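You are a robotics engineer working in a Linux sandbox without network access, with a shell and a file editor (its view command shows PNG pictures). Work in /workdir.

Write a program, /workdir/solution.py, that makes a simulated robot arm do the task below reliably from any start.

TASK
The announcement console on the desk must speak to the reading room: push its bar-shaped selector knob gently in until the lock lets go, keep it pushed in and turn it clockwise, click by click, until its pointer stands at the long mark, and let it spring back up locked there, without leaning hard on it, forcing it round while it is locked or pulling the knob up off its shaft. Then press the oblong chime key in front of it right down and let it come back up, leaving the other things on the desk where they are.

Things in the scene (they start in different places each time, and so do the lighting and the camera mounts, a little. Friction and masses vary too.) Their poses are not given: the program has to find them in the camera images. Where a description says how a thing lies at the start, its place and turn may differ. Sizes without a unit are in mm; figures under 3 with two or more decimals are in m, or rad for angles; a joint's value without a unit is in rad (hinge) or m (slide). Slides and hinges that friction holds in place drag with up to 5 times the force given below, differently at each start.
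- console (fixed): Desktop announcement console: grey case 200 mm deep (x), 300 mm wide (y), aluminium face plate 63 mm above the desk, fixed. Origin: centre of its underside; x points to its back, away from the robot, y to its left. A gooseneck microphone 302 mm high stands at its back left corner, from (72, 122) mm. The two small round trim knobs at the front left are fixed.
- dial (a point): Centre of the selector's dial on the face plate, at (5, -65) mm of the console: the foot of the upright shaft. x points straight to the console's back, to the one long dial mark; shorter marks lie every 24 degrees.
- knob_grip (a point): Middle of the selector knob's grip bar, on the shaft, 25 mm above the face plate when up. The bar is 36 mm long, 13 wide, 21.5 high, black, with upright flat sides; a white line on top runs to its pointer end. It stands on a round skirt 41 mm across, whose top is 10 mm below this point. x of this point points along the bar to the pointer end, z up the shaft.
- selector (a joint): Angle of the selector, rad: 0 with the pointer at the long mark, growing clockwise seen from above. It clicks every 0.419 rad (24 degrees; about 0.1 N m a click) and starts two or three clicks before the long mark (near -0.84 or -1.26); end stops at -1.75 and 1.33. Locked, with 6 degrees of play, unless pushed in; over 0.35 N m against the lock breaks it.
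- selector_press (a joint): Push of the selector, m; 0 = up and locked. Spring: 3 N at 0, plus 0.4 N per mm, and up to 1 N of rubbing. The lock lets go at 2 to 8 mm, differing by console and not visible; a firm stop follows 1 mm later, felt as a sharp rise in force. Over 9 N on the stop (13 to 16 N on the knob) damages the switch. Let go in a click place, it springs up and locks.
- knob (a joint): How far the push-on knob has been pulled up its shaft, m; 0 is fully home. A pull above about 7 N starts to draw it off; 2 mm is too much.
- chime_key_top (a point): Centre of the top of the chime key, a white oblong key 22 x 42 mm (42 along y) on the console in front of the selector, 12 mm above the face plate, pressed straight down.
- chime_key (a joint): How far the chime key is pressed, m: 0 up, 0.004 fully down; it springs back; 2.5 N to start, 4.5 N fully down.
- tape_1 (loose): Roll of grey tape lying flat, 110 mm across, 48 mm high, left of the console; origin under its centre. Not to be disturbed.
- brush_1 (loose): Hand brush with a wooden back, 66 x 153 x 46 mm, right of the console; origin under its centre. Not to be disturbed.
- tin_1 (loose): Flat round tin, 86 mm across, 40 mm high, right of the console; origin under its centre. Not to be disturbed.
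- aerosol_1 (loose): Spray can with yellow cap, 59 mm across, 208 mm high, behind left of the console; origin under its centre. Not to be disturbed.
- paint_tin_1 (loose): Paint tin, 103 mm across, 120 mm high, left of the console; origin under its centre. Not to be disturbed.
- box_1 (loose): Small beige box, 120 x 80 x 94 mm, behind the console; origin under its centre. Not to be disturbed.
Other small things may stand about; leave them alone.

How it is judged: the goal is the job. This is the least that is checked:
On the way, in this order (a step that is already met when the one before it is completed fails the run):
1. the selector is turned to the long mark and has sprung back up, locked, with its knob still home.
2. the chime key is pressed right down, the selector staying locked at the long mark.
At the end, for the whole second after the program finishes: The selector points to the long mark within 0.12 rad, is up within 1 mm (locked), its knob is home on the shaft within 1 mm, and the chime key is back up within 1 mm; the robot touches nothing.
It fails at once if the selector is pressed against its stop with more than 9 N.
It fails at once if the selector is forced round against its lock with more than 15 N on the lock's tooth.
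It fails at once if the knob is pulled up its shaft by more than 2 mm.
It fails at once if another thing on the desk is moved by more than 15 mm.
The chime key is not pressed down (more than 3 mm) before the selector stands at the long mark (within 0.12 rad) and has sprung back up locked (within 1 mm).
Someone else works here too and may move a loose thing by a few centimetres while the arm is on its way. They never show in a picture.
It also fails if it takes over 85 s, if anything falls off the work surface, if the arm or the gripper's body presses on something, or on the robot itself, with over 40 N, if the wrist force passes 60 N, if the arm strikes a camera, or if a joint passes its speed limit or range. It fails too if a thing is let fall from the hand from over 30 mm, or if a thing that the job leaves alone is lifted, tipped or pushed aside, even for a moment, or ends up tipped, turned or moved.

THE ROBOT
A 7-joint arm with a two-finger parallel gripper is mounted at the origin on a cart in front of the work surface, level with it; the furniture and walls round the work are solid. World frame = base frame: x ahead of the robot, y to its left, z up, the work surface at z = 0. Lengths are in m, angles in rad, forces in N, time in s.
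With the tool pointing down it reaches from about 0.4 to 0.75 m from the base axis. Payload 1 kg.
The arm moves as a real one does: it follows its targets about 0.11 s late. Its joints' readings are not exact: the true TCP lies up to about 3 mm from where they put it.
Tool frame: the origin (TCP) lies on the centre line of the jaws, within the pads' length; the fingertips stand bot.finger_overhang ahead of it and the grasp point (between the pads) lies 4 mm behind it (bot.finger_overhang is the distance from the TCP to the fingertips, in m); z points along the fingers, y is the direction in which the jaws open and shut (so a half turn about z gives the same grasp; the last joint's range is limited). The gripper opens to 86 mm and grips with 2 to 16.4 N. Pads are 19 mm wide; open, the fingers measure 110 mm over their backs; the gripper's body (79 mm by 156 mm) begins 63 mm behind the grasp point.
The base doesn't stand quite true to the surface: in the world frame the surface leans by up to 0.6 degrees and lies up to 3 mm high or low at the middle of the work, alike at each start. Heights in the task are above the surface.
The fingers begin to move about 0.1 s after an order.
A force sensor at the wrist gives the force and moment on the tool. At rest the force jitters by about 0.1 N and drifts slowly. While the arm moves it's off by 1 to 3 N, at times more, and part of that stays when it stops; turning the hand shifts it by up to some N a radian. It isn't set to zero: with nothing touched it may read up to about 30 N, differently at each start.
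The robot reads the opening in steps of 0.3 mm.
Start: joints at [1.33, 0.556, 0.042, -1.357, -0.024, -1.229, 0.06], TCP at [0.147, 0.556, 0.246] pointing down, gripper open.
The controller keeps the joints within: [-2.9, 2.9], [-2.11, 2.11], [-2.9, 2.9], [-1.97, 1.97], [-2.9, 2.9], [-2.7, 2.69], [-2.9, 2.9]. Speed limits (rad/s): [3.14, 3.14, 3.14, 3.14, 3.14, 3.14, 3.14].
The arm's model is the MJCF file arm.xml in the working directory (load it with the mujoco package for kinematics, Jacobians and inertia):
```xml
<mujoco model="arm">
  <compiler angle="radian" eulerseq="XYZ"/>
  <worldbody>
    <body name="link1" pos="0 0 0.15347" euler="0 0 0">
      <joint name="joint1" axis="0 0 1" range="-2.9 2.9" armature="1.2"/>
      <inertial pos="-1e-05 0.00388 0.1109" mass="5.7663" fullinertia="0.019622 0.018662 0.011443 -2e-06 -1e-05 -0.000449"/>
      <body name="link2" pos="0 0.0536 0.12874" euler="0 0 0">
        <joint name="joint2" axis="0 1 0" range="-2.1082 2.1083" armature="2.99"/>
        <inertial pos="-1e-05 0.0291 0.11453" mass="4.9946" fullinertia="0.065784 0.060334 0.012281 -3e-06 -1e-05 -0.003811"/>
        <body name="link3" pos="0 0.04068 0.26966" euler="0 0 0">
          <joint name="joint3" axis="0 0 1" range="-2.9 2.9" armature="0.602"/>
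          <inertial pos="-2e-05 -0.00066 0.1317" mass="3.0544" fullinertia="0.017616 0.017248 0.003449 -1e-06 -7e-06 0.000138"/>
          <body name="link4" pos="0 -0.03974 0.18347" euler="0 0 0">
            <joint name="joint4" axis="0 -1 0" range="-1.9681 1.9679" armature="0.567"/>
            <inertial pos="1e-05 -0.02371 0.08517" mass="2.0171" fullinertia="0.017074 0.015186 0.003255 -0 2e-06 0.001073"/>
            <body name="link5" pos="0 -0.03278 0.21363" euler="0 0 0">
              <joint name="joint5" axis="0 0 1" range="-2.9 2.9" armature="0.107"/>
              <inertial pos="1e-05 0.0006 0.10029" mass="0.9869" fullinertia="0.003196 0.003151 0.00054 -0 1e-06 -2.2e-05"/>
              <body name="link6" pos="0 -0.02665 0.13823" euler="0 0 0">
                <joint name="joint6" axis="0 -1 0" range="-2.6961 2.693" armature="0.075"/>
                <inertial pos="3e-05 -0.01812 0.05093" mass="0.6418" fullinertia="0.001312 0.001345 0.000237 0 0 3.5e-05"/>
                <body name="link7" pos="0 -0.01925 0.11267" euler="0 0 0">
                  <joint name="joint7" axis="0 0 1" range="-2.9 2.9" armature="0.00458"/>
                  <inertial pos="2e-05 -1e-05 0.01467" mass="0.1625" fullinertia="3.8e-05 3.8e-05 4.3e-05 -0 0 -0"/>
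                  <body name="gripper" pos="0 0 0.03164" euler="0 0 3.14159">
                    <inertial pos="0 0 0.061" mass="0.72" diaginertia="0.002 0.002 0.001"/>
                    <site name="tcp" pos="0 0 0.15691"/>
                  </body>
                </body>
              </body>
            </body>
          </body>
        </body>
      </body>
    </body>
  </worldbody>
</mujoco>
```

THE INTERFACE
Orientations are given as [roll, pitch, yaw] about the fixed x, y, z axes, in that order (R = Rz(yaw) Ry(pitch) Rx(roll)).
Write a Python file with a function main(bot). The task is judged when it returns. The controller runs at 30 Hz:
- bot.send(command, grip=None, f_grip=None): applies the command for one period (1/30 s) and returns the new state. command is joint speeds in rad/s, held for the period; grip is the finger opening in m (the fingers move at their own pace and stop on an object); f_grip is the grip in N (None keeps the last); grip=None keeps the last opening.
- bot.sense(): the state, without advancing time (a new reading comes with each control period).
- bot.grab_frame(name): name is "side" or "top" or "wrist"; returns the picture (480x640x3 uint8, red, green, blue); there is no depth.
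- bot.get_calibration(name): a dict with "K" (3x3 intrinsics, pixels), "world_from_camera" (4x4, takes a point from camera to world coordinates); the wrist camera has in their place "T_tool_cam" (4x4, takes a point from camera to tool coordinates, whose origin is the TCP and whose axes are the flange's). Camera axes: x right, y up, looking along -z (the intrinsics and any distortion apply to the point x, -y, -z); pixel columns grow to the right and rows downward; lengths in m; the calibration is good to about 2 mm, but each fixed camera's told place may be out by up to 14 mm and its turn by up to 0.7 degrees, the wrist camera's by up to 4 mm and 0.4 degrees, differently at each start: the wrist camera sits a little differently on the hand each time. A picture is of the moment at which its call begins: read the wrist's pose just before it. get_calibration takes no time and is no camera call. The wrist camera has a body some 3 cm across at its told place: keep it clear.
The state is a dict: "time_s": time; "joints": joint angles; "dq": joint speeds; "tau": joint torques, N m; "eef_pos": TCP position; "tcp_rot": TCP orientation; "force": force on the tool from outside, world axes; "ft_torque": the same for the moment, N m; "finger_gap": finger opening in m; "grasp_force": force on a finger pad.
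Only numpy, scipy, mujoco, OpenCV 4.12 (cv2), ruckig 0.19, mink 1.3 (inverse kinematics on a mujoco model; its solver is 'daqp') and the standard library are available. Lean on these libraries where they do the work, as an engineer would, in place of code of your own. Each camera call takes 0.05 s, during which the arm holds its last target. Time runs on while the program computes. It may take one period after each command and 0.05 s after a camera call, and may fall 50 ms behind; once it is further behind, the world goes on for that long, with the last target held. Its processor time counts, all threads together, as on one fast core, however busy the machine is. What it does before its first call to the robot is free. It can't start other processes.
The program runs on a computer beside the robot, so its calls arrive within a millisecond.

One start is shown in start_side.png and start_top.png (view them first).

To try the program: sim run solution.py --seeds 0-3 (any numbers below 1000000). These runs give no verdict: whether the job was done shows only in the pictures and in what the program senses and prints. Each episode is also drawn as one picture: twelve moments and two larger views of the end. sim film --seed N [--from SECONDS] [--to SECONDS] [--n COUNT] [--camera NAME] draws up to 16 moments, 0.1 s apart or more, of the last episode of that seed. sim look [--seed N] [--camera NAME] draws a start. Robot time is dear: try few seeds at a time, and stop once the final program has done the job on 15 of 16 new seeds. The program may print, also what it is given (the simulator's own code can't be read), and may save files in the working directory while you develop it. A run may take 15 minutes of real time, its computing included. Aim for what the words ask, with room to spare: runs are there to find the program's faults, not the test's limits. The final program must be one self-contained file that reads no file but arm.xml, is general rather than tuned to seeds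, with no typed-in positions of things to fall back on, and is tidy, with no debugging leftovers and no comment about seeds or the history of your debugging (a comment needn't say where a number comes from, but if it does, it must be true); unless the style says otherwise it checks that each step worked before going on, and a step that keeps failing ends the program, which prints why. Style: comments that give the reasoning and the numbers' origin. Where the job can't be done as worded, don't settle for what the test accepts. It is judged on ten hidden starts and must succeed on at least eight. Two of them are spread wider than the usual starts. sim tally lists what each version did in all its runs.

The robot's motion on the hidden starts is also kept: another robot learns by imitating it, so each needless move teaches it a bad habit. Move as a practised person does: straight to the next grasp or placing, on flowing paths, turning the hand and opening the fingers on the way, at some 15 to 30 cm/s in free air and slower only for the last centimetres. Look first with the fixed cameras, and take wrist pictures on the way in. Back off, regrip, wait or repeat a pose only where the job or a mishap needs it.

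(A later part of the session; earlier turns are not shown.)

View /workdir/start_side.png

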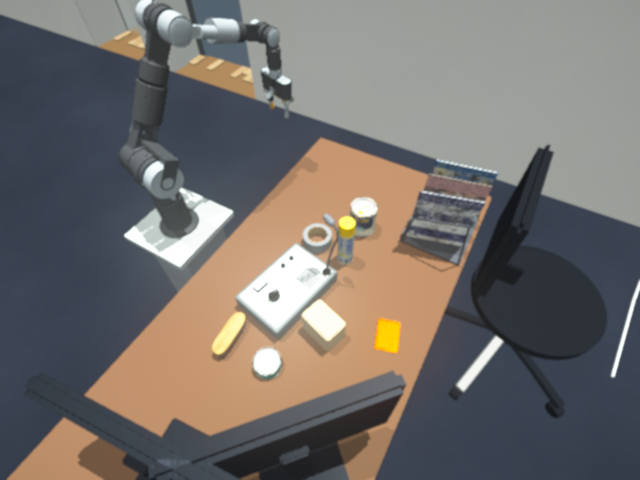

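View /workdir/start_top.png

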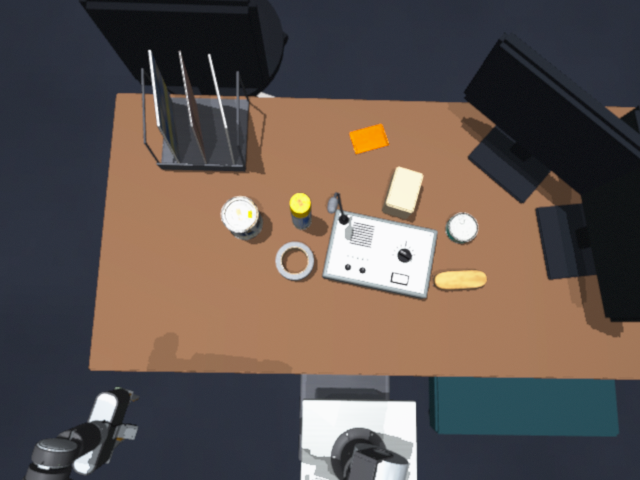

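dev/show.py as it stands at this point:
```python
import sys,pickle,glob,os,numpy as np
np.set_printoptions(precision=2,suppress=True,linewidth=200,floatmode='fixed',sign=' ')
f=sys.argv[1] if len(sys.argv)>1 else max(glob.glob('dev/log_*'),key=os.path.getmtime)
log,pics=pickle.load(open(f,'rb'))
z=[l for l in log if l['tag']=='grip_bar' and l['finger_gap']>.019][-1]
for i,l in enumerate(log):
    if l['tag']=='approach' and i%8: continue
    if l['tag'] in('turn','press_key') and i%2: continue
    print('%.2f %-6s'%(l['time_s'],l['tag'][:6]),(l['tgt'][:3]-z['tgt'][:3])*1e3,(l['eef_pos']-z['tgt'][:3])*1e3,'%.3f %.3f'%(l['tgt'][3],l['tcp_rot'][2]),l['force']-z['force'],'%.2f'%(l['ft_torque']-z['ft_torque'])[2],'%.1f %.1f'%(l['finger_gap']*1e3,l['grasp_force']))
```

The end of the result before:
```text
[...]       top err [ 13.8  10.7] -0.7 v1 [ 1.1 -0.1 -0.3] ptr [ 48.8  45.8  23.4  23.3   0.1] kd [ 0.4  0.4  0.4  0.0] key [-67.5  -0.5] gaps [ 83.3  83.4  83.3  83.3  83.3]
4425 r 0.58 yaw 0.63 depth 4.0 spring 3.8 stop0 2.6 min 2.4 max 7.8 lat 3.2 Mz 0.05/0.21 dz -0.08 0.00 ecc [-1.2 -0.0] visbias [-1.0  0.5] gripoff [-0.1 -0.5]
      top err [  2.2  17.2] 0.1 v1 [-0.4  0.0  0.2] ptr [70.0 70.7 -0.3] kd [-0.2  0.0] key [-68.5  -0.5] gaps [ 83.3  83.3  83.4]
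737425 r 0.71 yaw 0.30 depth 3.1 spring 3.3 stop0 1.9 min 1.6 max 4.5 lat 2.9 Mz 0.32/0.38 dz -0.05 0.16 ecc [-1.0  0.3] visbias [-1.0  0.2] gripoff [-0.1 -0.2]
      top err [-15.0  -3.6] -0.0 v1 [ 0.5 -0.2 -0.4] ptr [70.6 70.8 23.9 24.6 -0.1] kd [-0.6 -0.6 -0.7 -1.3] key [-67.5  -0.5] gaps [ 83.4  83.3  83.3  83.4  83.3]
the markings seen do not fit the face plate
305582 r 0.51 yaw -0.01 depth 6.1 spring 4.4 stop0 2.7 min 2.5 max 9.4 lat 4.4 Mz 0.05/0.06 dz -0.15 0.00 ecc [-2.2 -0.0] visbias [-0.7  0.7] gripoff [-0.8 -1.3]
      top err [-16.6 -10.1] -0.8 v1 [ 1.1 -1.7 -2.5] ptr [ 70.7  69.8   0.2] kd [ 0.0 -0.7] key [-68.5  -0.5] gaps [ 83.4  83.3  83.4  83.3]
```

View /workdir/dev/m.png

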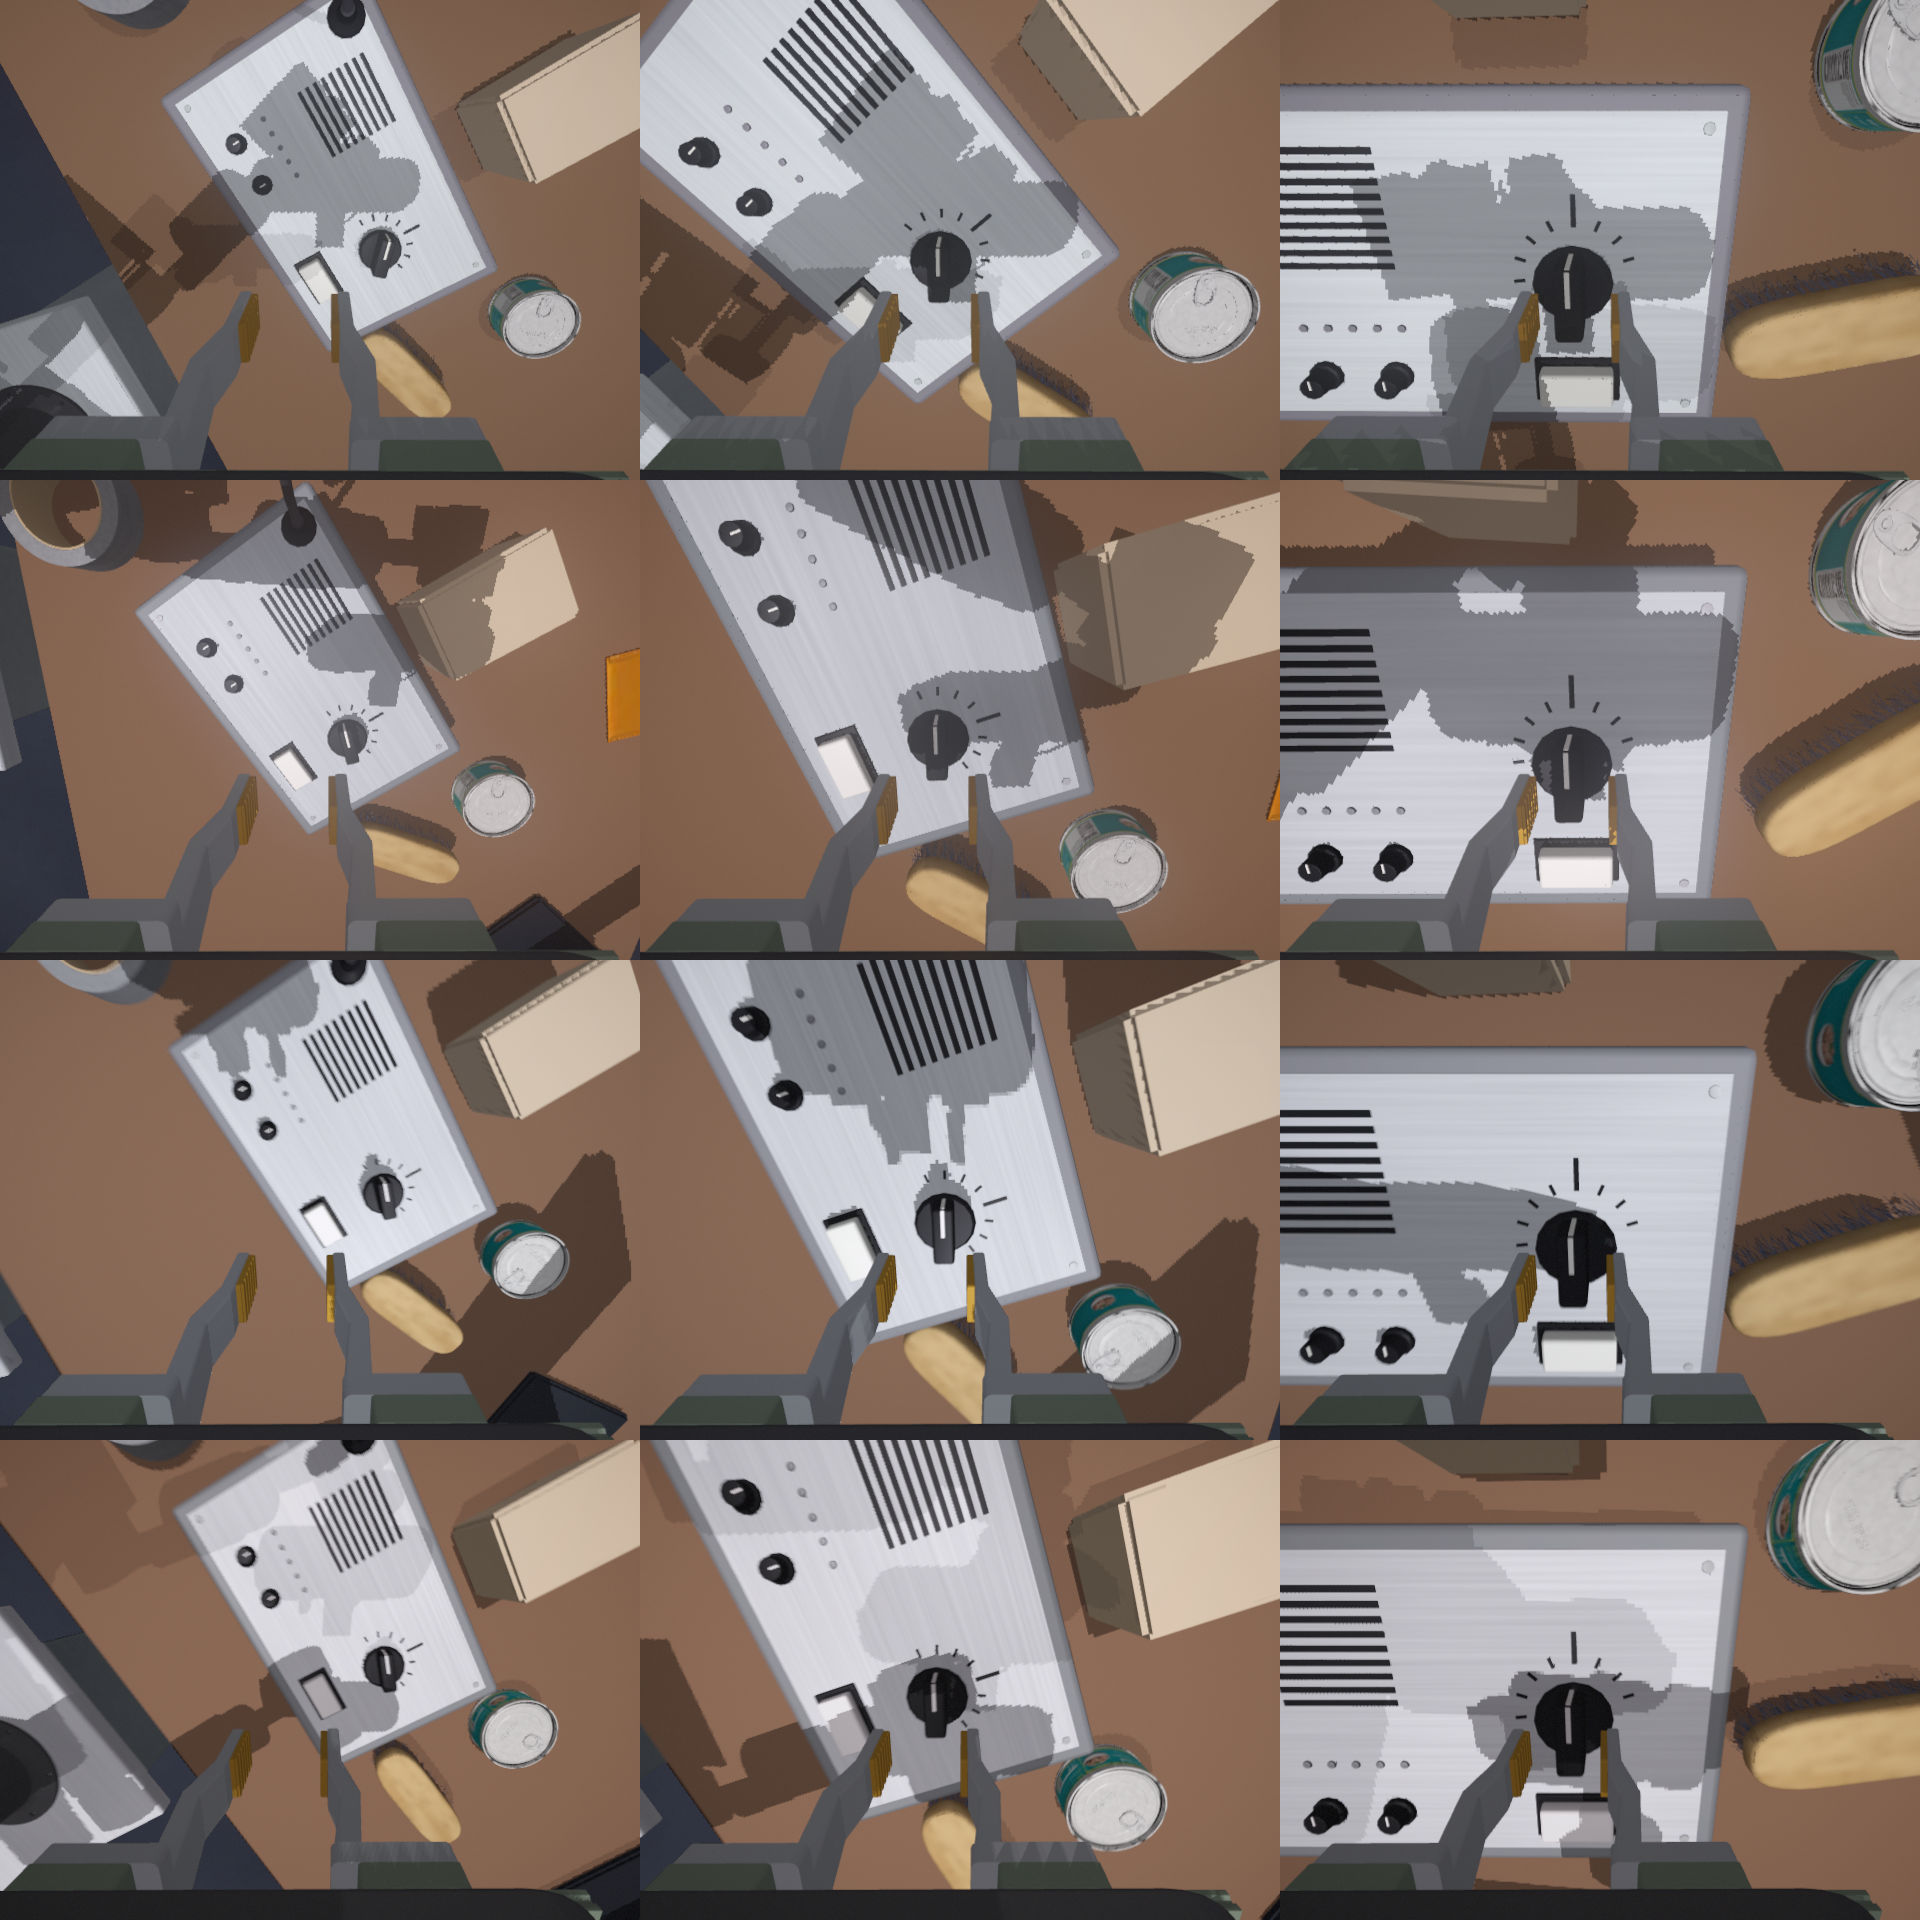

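```bash
cd /workdir; for f in 628551 4425 305582 737425; do echo $f; python dev/show.py dev/log_$f.pkl | awk '/turn_t/{print; t=1} /let_go|set_se/&&t{n++; if(n<6||n%3==0)print; if(n>14)exit}' | awk 'NR%2==1 || !/turn_t/' | tr -s ' '; done
```

```text
628551
5.50 turn_t [ 0.11 0.02 -5.64] [ 0.16 0.02 -4.91] 1.048 1.048 [-1.79 0.37 6.40] 0.28 13.0 16.0
5.57 turn_t [ 0.11 0.02 -5.64] [ 0.16 0.03 -4.92] 1.046 1.048 [-1.92 0.40 6.74] 0.29 13.0 16.0
5.63 turn_t [ 0.11 0.02 -5.64] [ 0.17 0.02 -4.92] 1.039 1.046 [-2.12 0.57 6.70] 0.31 13.0 16.0
5.70 turn_t [ 0.11 0.02 -5.64] [ 0.17 0.02 -4.92] 1.025 1.042 [-1.94 0.43 6.58] 0.32 13.0 16.0
5.77 turn_t [ 0.12 0.02 -5.64] [ 0.16 0.04 -4.92] 1.004 1.031 [-1.60 0.38 6.35] 0.35 13.0 16.0
5.83 turn_t [ 0.12 0.02 -5.64] [ 0.15 0.04 -4.92] 0.977 1.014 [-2.04 1.03 6.96] 0.34 13.0 16.0
5.90 turn_t [ 0.11 0.02 -5.64] [ 0.14 0.04 -4.92] 0.943 0.990 [-2.40 0.58 7.46] 0.29 13.0 16.0
5.97 turn_t [ 0.11 0.03 -5.64] [ 0.12 0.06 -4.92] 0.902 0.959 [-1.86 0.90 7.44] 0.26 13.0 16.0
6.03 turn_t [ 0.10 0.03 -5.64] [ 0.10 0.08 -4.92] 0.855 0.922 [-1.71 0.88 7.29] 0.24 13.0 16.0
6.10 turn_t [ 0.09 0.04 -5.64] [ 0.08 0.09 -4.92] 0.801 0.878 [-1.59 0.74 7.05] 0.20 13.0 16.0
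6.17 turn_t [ 0.08 0.05 -5.64] [ 0.05 0.11 -4.92] 0.742 0.827 [-1.45 1.52 7.13] 0.14 13.0 16.0
6.23 turn_t [ 0.06 0.06 -5.64] [ 0.02 0.13 -4.92] 0.683 0.772 [-1.66 0.53 8.37] 0.10 13.0 16.0
6.30 turn_t [ 0.05 0.07 -5.64] [-0.00 0.16 -4.92] 0.623 0.713 [-2.16 1.26 7.16] 0.06 13.0 16.0
6.37 let_go [ 0.04 0.08 -5.64] [-0.03 0.19 -4.93] 0.593 0.655 [-1.67 0.79 7.20] 0.03 13.0 16.0
6.40 let_go [ 0.04 0.08 -5.64] [-0.04 0.20 -4.93] 0.593 0.632 [-1.41 1.13 7.83] -0.01 13.0 16.0
6.43 let_go [ 0.04 0.08 -5.64] [-0.05 0.20 -4.93] 0.593 0.619 [-2.04 1.11 7.23] 0.05 13.0 16.0
6.47 let_go [ 0.04 0.08 -5.64] [ 0.57 0.24 -5.43] 0.593 0.608 [ 1.30 0.20 -0.09] 0.00 15.1 0.0
6.50 set_se [ 0.02 0.08 -5.61] [ 0.58 -0.21 -6.16] 0.593 0.601 [ 1.17 0.19 -0.47] -0.02 18.9 0.0
6.53 set_se [-0.02 0.08 -5.39] [-0.00 -1.07 -6.61] 0.593 0.597 [ 1.37 -0.43 -0.24] -0.01 24.3 0.0
6.63 set_se [-0.13 0.08 -1.86] [ 0.29 -0.31 -6.32] 0.593 0.593 [ 0.69 0.03 0.19] -0.03 32.9 0.0
6.73 set_se [-0.25 0.08 7.51] [-3.05 -1.67 -6.36] 0.593 0.592 [ 0.22 -0.78 -1.36] -0.01 33.7 0.0
6.83 set_se [-0.36 0.08 20.98] [-5.44 -2.84 1.72] 0.593 0.592 [ 0.18 -1.12 -0.31] -0.02 34.0 0.0
4425
6.10 turn_t [ 0.00 0.00 -4.90] [ 0.51 0.02 -3.84] 1.880 1.880 [ 0.82 0.77 6.06] 0.04 13.0 16.0
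6.17 turn_t [ 0.00 -0.00 -4.90] [ 0.52 0.02 -3.84] 1.878 1.880 [ 0.72 0.77 6.37] 0.05 13.0 16.0
6.23 turn_t [ 0.00 -0.00 -4.90] [ 0.51 0.02 -3.85] 1.871 1.879 [ 0.81 0.77 6.45] 0.06 13.0 16.0
6.30 turn_t [ 0.00 -0.00 -4.90] [ 0.51 0.02 -3.84] 1.857 1.874 [ 0.32 0.74 6.43] 0.08 13.0 16.0
6.37 turn_t [ 0.00 -0.00 -4.90] [ 0.49 0.01 -3.85] 1.836 1.863 [-0.06 0.78 6.54] 0.08 13.0 16.0
6.43 turn_t [-0.00 -0.00 -4.90] [ 0.48 0.01 -3.84] 1.809 1.845 [ 0.55 0.84 7.05] 0.07 13.0 16.0
6.50 turn_t [-0.01 -0.01 -4.90] [ 0.45 0.01 -3.85] 1.775 1.821 [ 0.41 0.87 6.84] 0.06 13.0 16.0
6.57 turn_t [-0.02 -0.01 -4.90] [ 0.41 -0.00 -3.85] 1.734 1.791 [ 0.46 0.71 7.19] 0.07 13.0 16.0
6.63 turn_t [-0.04 -0.01 -4.90] [ 0.37 -0.01 -3.85] 1.687 1.753 [ 0.64 1.09 6.37] 0.03 13.0 16.0
6.70 turn_t [-0.06 -0.02 -4.90] [ 0.32 -0.02 -3.85] 1.633 1.709 [ 0.28 1.60 7.51] 0.03 13.0 16.0
6.77 turn_t [-0.09 -0.02 -4.89] [ 0.25 -0.03 -3.85] 1.574 1.659 [-0.45 1.43 7.17] 0.00 13.0 16.0
6.83 turn_t [-0.12 -0.03 -4.88] [ 0.19 -0.04 -3.86] 1.514 1.603 [-0.62 1.05 5.95] -0.02 13.0 16.0
6.90 turn_t [-0.16 -0.04 -4.88] [ 0.12 -0.04 -3.86] 1.454 1.545 [-0.49 1.03 6.72] -0.06 13.0 16.0
6.97 turn_t [-0.21 -0.04 -4.88] [ 0.04 -0.04 -3.86] 1.394 1.485 [-0.69 1.85 7.52] -0.07 13.0 16.0
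7.03 turn_t [-0.26 -0.05 -4.86] [-0.02 -0.03 -3.87] 1.334 1.428 [-0.40 1.16 7.42] -0.01 13.0 16.0
7.10 turn_t [-0.32 -0.05 -4.82] [-0.10 -0.01 -3.87] 1.274 1.367 [-0.90 1.21 8.26] -0.04 13.0 16.0
7.17 turn_t [-0.38 -0.04 -4.73] [-0.17 -0.00 -3.88] 1.214 1.307 [-0.14 0.27 8.29] -0.07 13.0 16.0
7.23 turn_t [-0.44 -0.04 -4.60] [-0.25 0.02 -3.88] 1.154 1.247 [-0.63 1.26 8.37] -0.11 13.0 16.0
7.30 turn_t [-0.50 -0.03 -4.45] [-0.31 0.05 -3.88] 1.094 1.187 [-1.53 0.70 9.63] -0.10 13.0 16.0
7.37 turn_t [-0.57 -0.02 -4.23] [-0.38 0.07 -3.88] 1.034 1.126 [-0.72 1.01 9.42] -0.13 13.0 16.0
7.43 turn_t [-0.63 -0.01 -3.97] [-0.44 0.10 -3.89] 0.974 1.066 [-1.22 1.10 9.30] -0.16 13.0 16.0
7.50 turn_t [-0.69 0.01 -3.84] [-0.50 0.14 -3.89] 0.915 1.008 [-1.59 0.89 10.53] -0.08 13.0 16.0
7.57 turn_t [-0.76 0.03 -3.84] [-0.56 0.18 -3.89] 0.857 0.948 [-1.49 1.43 9.57] -0.10 13.0 16.0
7.63 turn_t [-0.82 0.06 -3.84] [-0.62 0.22 -3.89] 0.805 0.890 [-1.91 2.72 10.24] -0.14 13.0 16.0
7.70 turn_t [-0.88 0.09 -3.84] [-0.67 0.26 -3.89] 0.759 0.835 [-0.75 1.43 10.13] -0.14 13.0 16.0
7.77 turn_t [-0.94 0.12 -3.84] [-0.72 0.31 -3.90] 0.720 0.786 [-1.70 1.93 10.65] -0.16 13.0 16.0
7.83 turn_t [-1.00 0.15 -3.84] [-0.76 0.34 -3.90] 0.688 0.744 [-1.45 2.36 10.74] -0.18 13.0 16.0
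7.90 turn_t [-1.05 0.18 -3.84] [-0.80 0.37 -3.91] 0.662 0.708 [-1.66 1.79 11.46] -0.16 13.0 16.0
7.97 turn_t [-1.10 0.21 -3.84] [-0.82 0.40 -3.91] 0.643 0.678 [-0.79 2.24 11.33] -0.19 13.0 16.0
8.03 turn_t [-1.14 0.25 -3.84] [-0.84 0.42 -3.91] 0.631 0.656 [-0.97 2.73 11.79] -0.20 13.0 16.0
8.10 turn_t [-1.18 0.28 -3.84] [-0.86 0.43 -3.91] 0.625 0.640 [-1.01 2.14 11.45] -0.19 13.0 16.0
8.17 turn_t [-1.22 0.30 -3.84] [-0.87 0.44 -3.92] 0.624 0.630 [-1.18 2.47 11.71] -0.20 13.0 16.0
8.23 turn_t [-1.25 0.32 -3.84] [-0.87 0.45 -3.92] 0.624 0.626 [-1.17 2.15 11.72] -0.18 13.0 16.0
8.27 let_go [-1.25 0.32 -3.84] [-0.87 0.45 -3.92] 0.624 0.625 [-1.23 2.22 11.93] -0.16 13.0 16.0
8.30 let_go [-1.25 0.32 -3.84] [-0.87 0.45 -3.92] 0.624 0.625 [-1.15 2.03 11.89] -0.16 13.0 16.0
8.33 let_go [-1.25 0.32 -3.84] [-0.87 0.45 -3.92] 0.624 0.624 [-1.17 2.00 11.92] -0.15 13.0 16.0
8.37 let_go [-1.25 0.32 -3.84] [-1.18 0.34 -5.02] 0.624 0.624 [ 1.18 -0.16 1.05] -0.16 15.1 0.0
8.40 set_se [-1.27 0.30 -3.81] [-3.30 0.46 -7.04] 0.624 0.623 [-0.73 0.18 -0.50] -0.20 18.9 0.0
8.43 set_se [-1.45 0.12 -3.59] [-5.09 0.44 -8.03] 0.624 0.622 [-1.68 1.48 0.71] -0.15 24.3 1.1
8.53 set_se [-2.75 -1.41 -0.51] [-2.82 -0.22 -5.98] 0.624 0.622 [ 1.20 -0.12 1.01] -0.21 32.9 0.0
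8.63 set_se [-4.24 -3.08 3.99] [-5.65 -1.71 -5.98] 0.624 0.620 [-0.85 -0.17 -1.63] -0.21 33.7 0.0
8.73 set_se [-7.14 -5.15 6.42] [-4.75 -3.93 1.43] 0.624 0.621 [ 0.57 0.28 0.30] -0.20 34.0 0.0
305582
7.98 turn_t [ 0.00 0.00 -5.80] [ 0.87 -1.03 -4.61] 1.248 1.248 [ 3.05 -3.16 6.68] -0.02 13.0 16.0
8.05 turn_t [ 0.00 -0.00 -5.80] [ 0.87 -1.03 -4.62] 1.246 1.248 [ 3.08 -3.09 7.10] -0.01 13.0 16.0
8.12 turn_t [ 0.00 -0.00 -5.80] [ 0.86 -1.03 -4.62] 1.238 1.248 [ 2.90 -3.06 7.20] -0.03 13.0 16.0
8.18 turn_t [ 0.00 -0.00 -5.80] [ 0.86 -1.02 -4.62] 1.224 1.244 [ 2.97 -3.34 7.05] 0.01 13.0 16.0
8.25 turn_t [ 0.00 -0.00 -5.80] [ 0.85 -1.01 -4.62] 1.204 1.234 [ 2.84 -2.96 6.87] 0.04 13.0 16.0
8.32 turn_t [-0.00 0.00 -5.80] [ 0.82 -1.00 -4.62] 1.176 1.216 [ 3.22 -3.29 6.85] 0.05 13.0 16.0
8.38 turn_t [-0.02 0.00 -5.80] [ 0.77 -0.99 -4.63] 1.142 1.192 [ 2.98 -3.35 6.90] 0.03 13.0 16.0
8.45 turn_t [-0.03 0.01 -5.80] [ 0.71 -0.97 -4.63] 1.102 1.162 [ 2.49 -2.29 7.36] 0.04 13.0 16.0
8.52 turn_t [-0.06 0.02 -5.80] [ 0.65 -0.94 -4.63] 1.054 1.125 [ 2.42 -2.93 7.38] 0.04 13.0 16.0
8.58 turn_t [-0.09 0.03 -5.80] [ 0.57 -0.91 -4.63] 1.000 1.081 [ 2.38 -2.96 8.22] 0.01 13.0 16.0
8.65 turn_t [-0.14 0.05 -5.79] [ 0.47 -0.86 -4.64] 0.942 1.030 [ 2.41 -3.44 8.52] 0.00 13.0 16.0
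8.72 turn_t [-0.19 0.07 -5.74] [ 0.38 -0.81 -4.64] 0.882 0.975 [ 1.72 -2.77 8.26] -0.00 13.0 16.0
8.78 turn_t [-0.25 0.10 -5.66] [ 0.27 -0.75 -4.65] 0.822 0.916 [ 2.11 -1.78 9.28] -0.01 13.0 16.0
8.85 turn_t [-0.32 0.14 -5.51] [ 0.17 -0.68 -4.66] 0.762 0.857 [ 1.78 -2.23 9.44] -0.01 13.0 16.0
8.92 turn_t [-0.40 0.18 -5.31] [ 0.09 -0.60 -4.66] 0.702 0.799 [ 1.59 -2.17 10.03] 0.04 13.0 16.0
8.98 turn_t [-0.47 0.23 -5.06] [ 0.00 -0.51 -4.66] 0.642 0.739 [ 1.72 -2.20 10.24] 0.03 13.0 16.0
9.05 turn_t [-0.55 0.29 -4.79] [-0.08 -0.41 -4.67] 0.582 0.679 [ 2.41 -2.98 9.75] 0.01 13.0 16.0
9.12 turn_t [-0.63 0.35 -4.66] [-0.16 -0.32 -4.67] 0.522 0.619 [ 0.74 -2.42 9.77] 0.01 13.0 16.0
9.18 turn_t [-0.71 0.43 -4.66] [-0.23 -0.21 -4.67] 0.462 0.558 [ 0.98 -1.14 10.78] -0.01 13.0 16.0
9.25 turn_t [-0.78 0.50 -4.66] [-0.30 -0.10 -4.68] 0.402 0.498 [ 0.36 -2.33 11.16] -0.01 13.0 16.0
9.32 turn_t [-0.86 0.59 -4.66] [-0.38 0.01 -4.70] 0.342 0.438 [ 0.68 -1.73 11.90] -0.00 13.0 16.0
9.38 turn_t [-0.94 0.68 -4.66] [-0.43 0.15 -4.70] 0.282 0.380 [ 0.69 -1.77 11.32] 0.06 13.0 16.0
9.45 turn_t [-1.01 0.78 -4.66] [-0.48 0.26 -4.71] 0.224 0.320 [ 1.18 -1.90 11.54] 0.04 13.0 16.0
9.52 turn_t [-1.07 0.88 -4.66] [-0.52 0.38 -4.72] 0.172 0.262 [ 0.93 -2.20 11.89] 0.04 13.0 16.0
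9.58 turn_t [-1.13 0.99 -4.66] [-0.56 0.51 -4.73] 0.126 0.207 [ 1.52 -1.52 12.21] 0.04 13.0 16.0
9.65 turn_t [-1.19 1.10 -4.66] [-0.58 0.62 -4.73] 0.087 0.159 [ 1.34 -1.55 13.05] 0.01 13.0 16.0
9.72 turn_t [-1.24 1.21 -4.66] [-0.61 0.72 -4.74] 0.055 0.116 [ 1.38 -1.70 13.02] 0.03 13.0 16.0
9.78 turn_t [-1.29 1.31 -4.66] [-0.62 0.81 -4.74] 0.029 0.080 [ 1.46 -2.21 13.68] 0.02 13.0 16.0
9.85 turn_t [-1.32 1.41 -4.66] [-0.63 0.87 -4.75] 0.010 0.051 [ 1.38 -2.22 13.77] 0.00 13.0 16.0
9.92 turn_t [-1.36 1.51 -4.66] [-0.63 0.93 -4.75] -0.002 0.028 [ 2.07 -1.45 13.88] -0.01 13.0 16.0
9.98 turn_t [-1.38 1.59 -4.66] [-0.64 0.97 -4.75] -0.008 0.012 [ 1.35 -1.76 13.57] -0.01 13.0 16.0
10.05 turn_t [-1.41 1.67 -4.66] [-0.64 1.00 -4.76] -0.009 0.003 [ 1.77 -1.89 13.82] 0.00 13.0 16.0
10.12 turn_t [-1.43 1.74 -4.66] [-0.65 1.02 -4.76] -0.009 -0.002 [ 1.66 -2.07 13.61] 0.00 13.0 16.0
10.15 let_go [-1.43 1.74 -4.66] [-0.64 1.03 -4.76] -0.009 -0.003 [ 1.76 -2.13 13.62] -0.00 13.0 16.0
10.18 let_go [-1.43 1.74 -4.66] [-0.65 1.03 -4.76] -0.009 -0.004 [ 1.59 -2.08 13.77] -0.01 13.0 16.0
10.22 let_go [-1.43 1.74 -4.66] [-0.65 1.03 -4.76] -0.009 -0.004 [ 1.72 -2.13 13.79] -0.01 13.0 16.0
10.25 let_go [-1.43 1.74 -4.66] [-2.48 2.12 -6.15] -0.009 -0.005 [ 2.27 -2.10 1.92] 0.04 15.1 0.4
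10.28 set_se [-1.45 1.71 -4.63] [-6.09 3.90 -8.76] -0.009 -0.005 [ 0.54 0.62 -0.59] 0.06 18.9 1.1
10.32 set_se [-1.63 1.57 -4.41] [-6.89 5.22 -9.33] -0.009 -0.007 [ 0.25 1.89 0.10] 0.01 24.3 0.8
10.42 set_se [-3.12 0.98 -1.28] [-5.61 3.68 -7.99] -0.009 -0.008 [ 1.47 0.24 -0.38] -0.02 32.9 0.0
10.52 set_se [-4.89 0.38 3.51] [-6.55 4.25 -5.82] -0.009 -0.008 [ 0.11 0.30 -1.01] -0.01 33.7 0.0
10.62 set_se [-8.38 0.09 6.12] [-5.98 3.67 0.83] -0.009 -0.008 [ 0.28 0.34 -0.16] 0.00 34.0 0.0
737425
5.77 turn_t [ 0.66 -0.52 -4.58] [ 0.91 -0.69 -3.44] 1.559 1.558 [-1.07 0.28 4.83] 0.29 13.0 16.0
5.83 turn_t [ 0.66 -0.52 -4.58] [ 0.91 -0.69 -3.45] 1.557 1.558 [-1.28 0.27 5.10] 0.29 13.0 16.0
5.90 turn_t [ 0.66 -0.52 -4.58] [ 0.91 -0.70 -3.46] 1.550 1.558 [-1.22 0.29 5.23] 0.31 13.0 16.0
5.97 turn_t [ 0.66 -0.52 -4.58] [ 0.90 -0.69 -3.46] 1.536 1.555 [-0.76 0.42 5.30] 0.33 13.0 16.0
6.03 turn_t [ 0.66 -0.52 -4.58] [ 0.89 -0.69 -3.46] 1.515 1.545 [-1.49 -0.15 5.42] 0.36 13.0 16.0
6.10 turn_t [ 0.66 -0.52 -4.58] [ 0.88 -0.69 -3.46] 1.488 1.527 [-1.14 -0.47 5.73] 0.35 13.0 16.0
6.17 turn_t [ 0.65 -0.52 -4.58] [ 0.85 -0.70 -3.45] 1.454 1.503 [-1.23 0.07 5.15] 0.35 13.0 16.0
6.23 turn_t [ 0.64 -0.52 -4.58] [ 0.82 -0.68 -3.46] 1.413 1.473 [-1.09 0.17 4.78] 0.33 13.0 16.0
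6.30 turn_t [ 0.63 -0.52 -4.58] [ 0.78 -0.68 -3.46] 1.366 1.435 [-1.51 -0.05 5.24] 0.33 13.0 16.0
6.37 turn_t [ 0.61 -0.51 -4.58] [ 0.74 -0.68 -3.46] 1.312 1.392 [-1.20 0.07 5.02] 0.29 13.0 16.0
6.43 turn_t [ 0.59 -0.51 -4.58] [ 0.69 -0.67 -3.46] 1.253 1.341 [-1.66 0.64 5.54] 0.28 13.0 16.0
6.50 turn_t [ 0.56 -0.51 -4.58] [ 0.63 -0.65 -3.46] 1.193 1.286 [-1.39 0.71 6.25] 0.26 13.0 16.0
6.57 turn_t [ 0.52 -0.50 -4.58] [ 0.58 -0.63 -3.46] 1.133 1.227 [-1.12 0.89 5.98] 0.23 13.0 16.0
6.63 turn_t [ 0.48 -0.49 -4.58] [ 0.51 -0.62 -3.47] 1.073 1.168 [-2.01 1.02 5.43] 0.21 13.0 16.0
6.70 turn_t [ 0.44 -0.48 -4.58] [ 0.46 -0.58 -3.47] 1.013 1.109 [-1.58 0.03 5.53] 0.24 13.0 16.0
6.77 turn_t [ 0.39 -0.46 -4.58] [ 0.40 -0.55 -3.47] 0.953 1.049 [-1.62 -0.05 6.40] 0.22 13.0 16.0
6.83 turn_t [ 0.35 -0.45 -4.58] [ 0.34 -0.53 -3.48] 0.893 0.989 [-1.65 0.69 7.36] 0.17 13.0 16.0
6.90 turn_t [ 0.30 -0.43 -4.55] [ 0.29 -0.49 -3.48] 0.833 0.929 [-2.16 0.73 6.51] 0.15 13.0 16.0
6.97 turn_t [ 0.25 -0.40 -4.52] [ 0.25 -0.46 -3.48] 0.773 0.869 [-2.20 0.33 7.19] 0.12 13.0 16.0
7.03 turn_t [ 0.20 -0.38 -4.45] [ 0.20 -0.41 -3.49] 0.713 0.808 [-2.43 1.42 8.10] 0.08 13.0 16.0
7.10 let_go [ 0.17 -0.36 -4.39] [ 0.15 -0.36 -3.49] 0.683 0.749 [-2.19 1.72 8.24] 0.01 13.0 16.0
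7.13 let_go [ 0.17 -0.36 -4.39] [ 0.13 -0.35 -3.50] 0.683 0.726 [-2.73 1.86 8.34] 0.01 13.0 16.0
7.17 let_go [ 0.17 -0.36 -4.39] [ 0.12 -0.34 -3.49] 0.683 0.712 [-2.74 1.66 7.72] 0.07 13.0 16.0
7.20 let_go [ 0.17 -0.36 -4.39] [ 0.63 -0.27 -4.39] 0.683 0.701 [ 0.46 0.87 -0.02] 0.01 15.1 0.0
7.23 set_se [ 0.19 -0.37 -4.36] [ 0.08 -0.32 -6.14] 0.683 0.695 [ 0.85 0.59 -0.66] 0.00 18.9 0.0
7.27 set_se [ 0.21 -0.37 -4.14] [-1.63 -0.48 -7.47] 0.683 0.690 [-1.10 0.64 -1.61] -0.02 24.3 0.0
7.37 set_se [ 0.29 -0.39 -0.61] [-0.25 -0.64 -5.65] 0.683 0.685 [ 0.88 0.35 0.50] -0.00 32.9 0.0
7.47 set_se [ 0.37 -0.40 8.74] [-3.85 -0.46 -7.17] 0.683 0.684 [ 0.27 -0.02 -0.51] -0.01 33.7 0.0
7.57 set_se [ 0.44 -0.41 22.00] [-4.70 -1.00 0.07] 0.683 0.683 [-0.62 0.68 -0.72] -0.01 34.0 0.0
Traceback (most recent call last):
  File "/workdir/dev/show.py", line 9, in <module>
    print('%.2f %-6s'%(l['time_s'],l['tag'][:6]),(l['tgt'][:3]-z['tgt'][:3])*1e3,(l['eef_pos']-z['tgt'][:3])*1e3,'%.3f %.3f'%(l['tgt'][3],l['tcp_rot'][2]),l['force']-z['force'],'%.2f'%(l['ft_torque']-z['ft_torque'])[2],'%.1f %.1f'%(l['finger_gap']*1e3,l['grasp_force']))
    ~~~~~^^^^^^^^^^^^^^^^^^^^^^^^^^^^^^^^^^^^^^^^^^^^^^^^^^^^^^^^^^^^^^^^^^^^^^^^^^^^^^^^^^^^^^^^^^^^^^^^^^^^^^^^^^^^^^^^^^^^^^^^^^^^^^^^^^^^^^^^^^^^^^^^^^^^^^^^^^^^^^^^^^^^^^^^^^^^^^^^^^^^^^^^^^^^^^^^^^^^^^^^^^^^^^^^^^^^^^^^^^^^^^^^^^^^^^^^^^^^^^^^^^^^^^^^^^^^^^^^^^^^^
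BrokenPipeError: [Errno 32] Broken pipe
Exception ignored on flushing sys.stdout:
BrokenPipeError: [Errno 32] Broken pipe
Traceback (most recent call last):
  File "/workdir/dev/show.py", line 9, in <module>
    print('%.2f %-6s'%(l['time_s'],l['tag'][:6]),(l['tgt'][:3]-z['tgt'][:3])*1e3,(l['eef_pos']-z['tgt'][:3])*1e3,'%.3f %.3f'%(l['tgt'][3],l['tcp_rot'][2]),l['force']-z['force'],'%.2f'%(l['ft_torque']-z['ft_torque'])[2],'%.1f %.1f'%(l['finger_gap']*1e3,l['grasp_force']))
    ~~~~~^^^^^^^^^^^^^^^^^^^^^^^^^^^^^^^^^^^^^^^^^^^^^^^^^^^^^^^^^^^^^^^^^^^^^^^^^^^^^^^^^^^^^^^^^^^^^^^^^^^^^^^^^^^^^^^^^^^^^^^^^^^^^^^^^^^^^^^^^^^^^^^^^^^^^^^^^^^^^^^^^^^^^^^^^^^^^^^^^^^^^^^^^^^^^^^^^^^^^^^^^^^^^^^^^^^^^^^^^^^^^^^^^^^^^^^^^^^^^^^^^^^^^^^^^^^^^^^^^^^^^
BrokenPipeError: [Errno 32] Broken pipe
```

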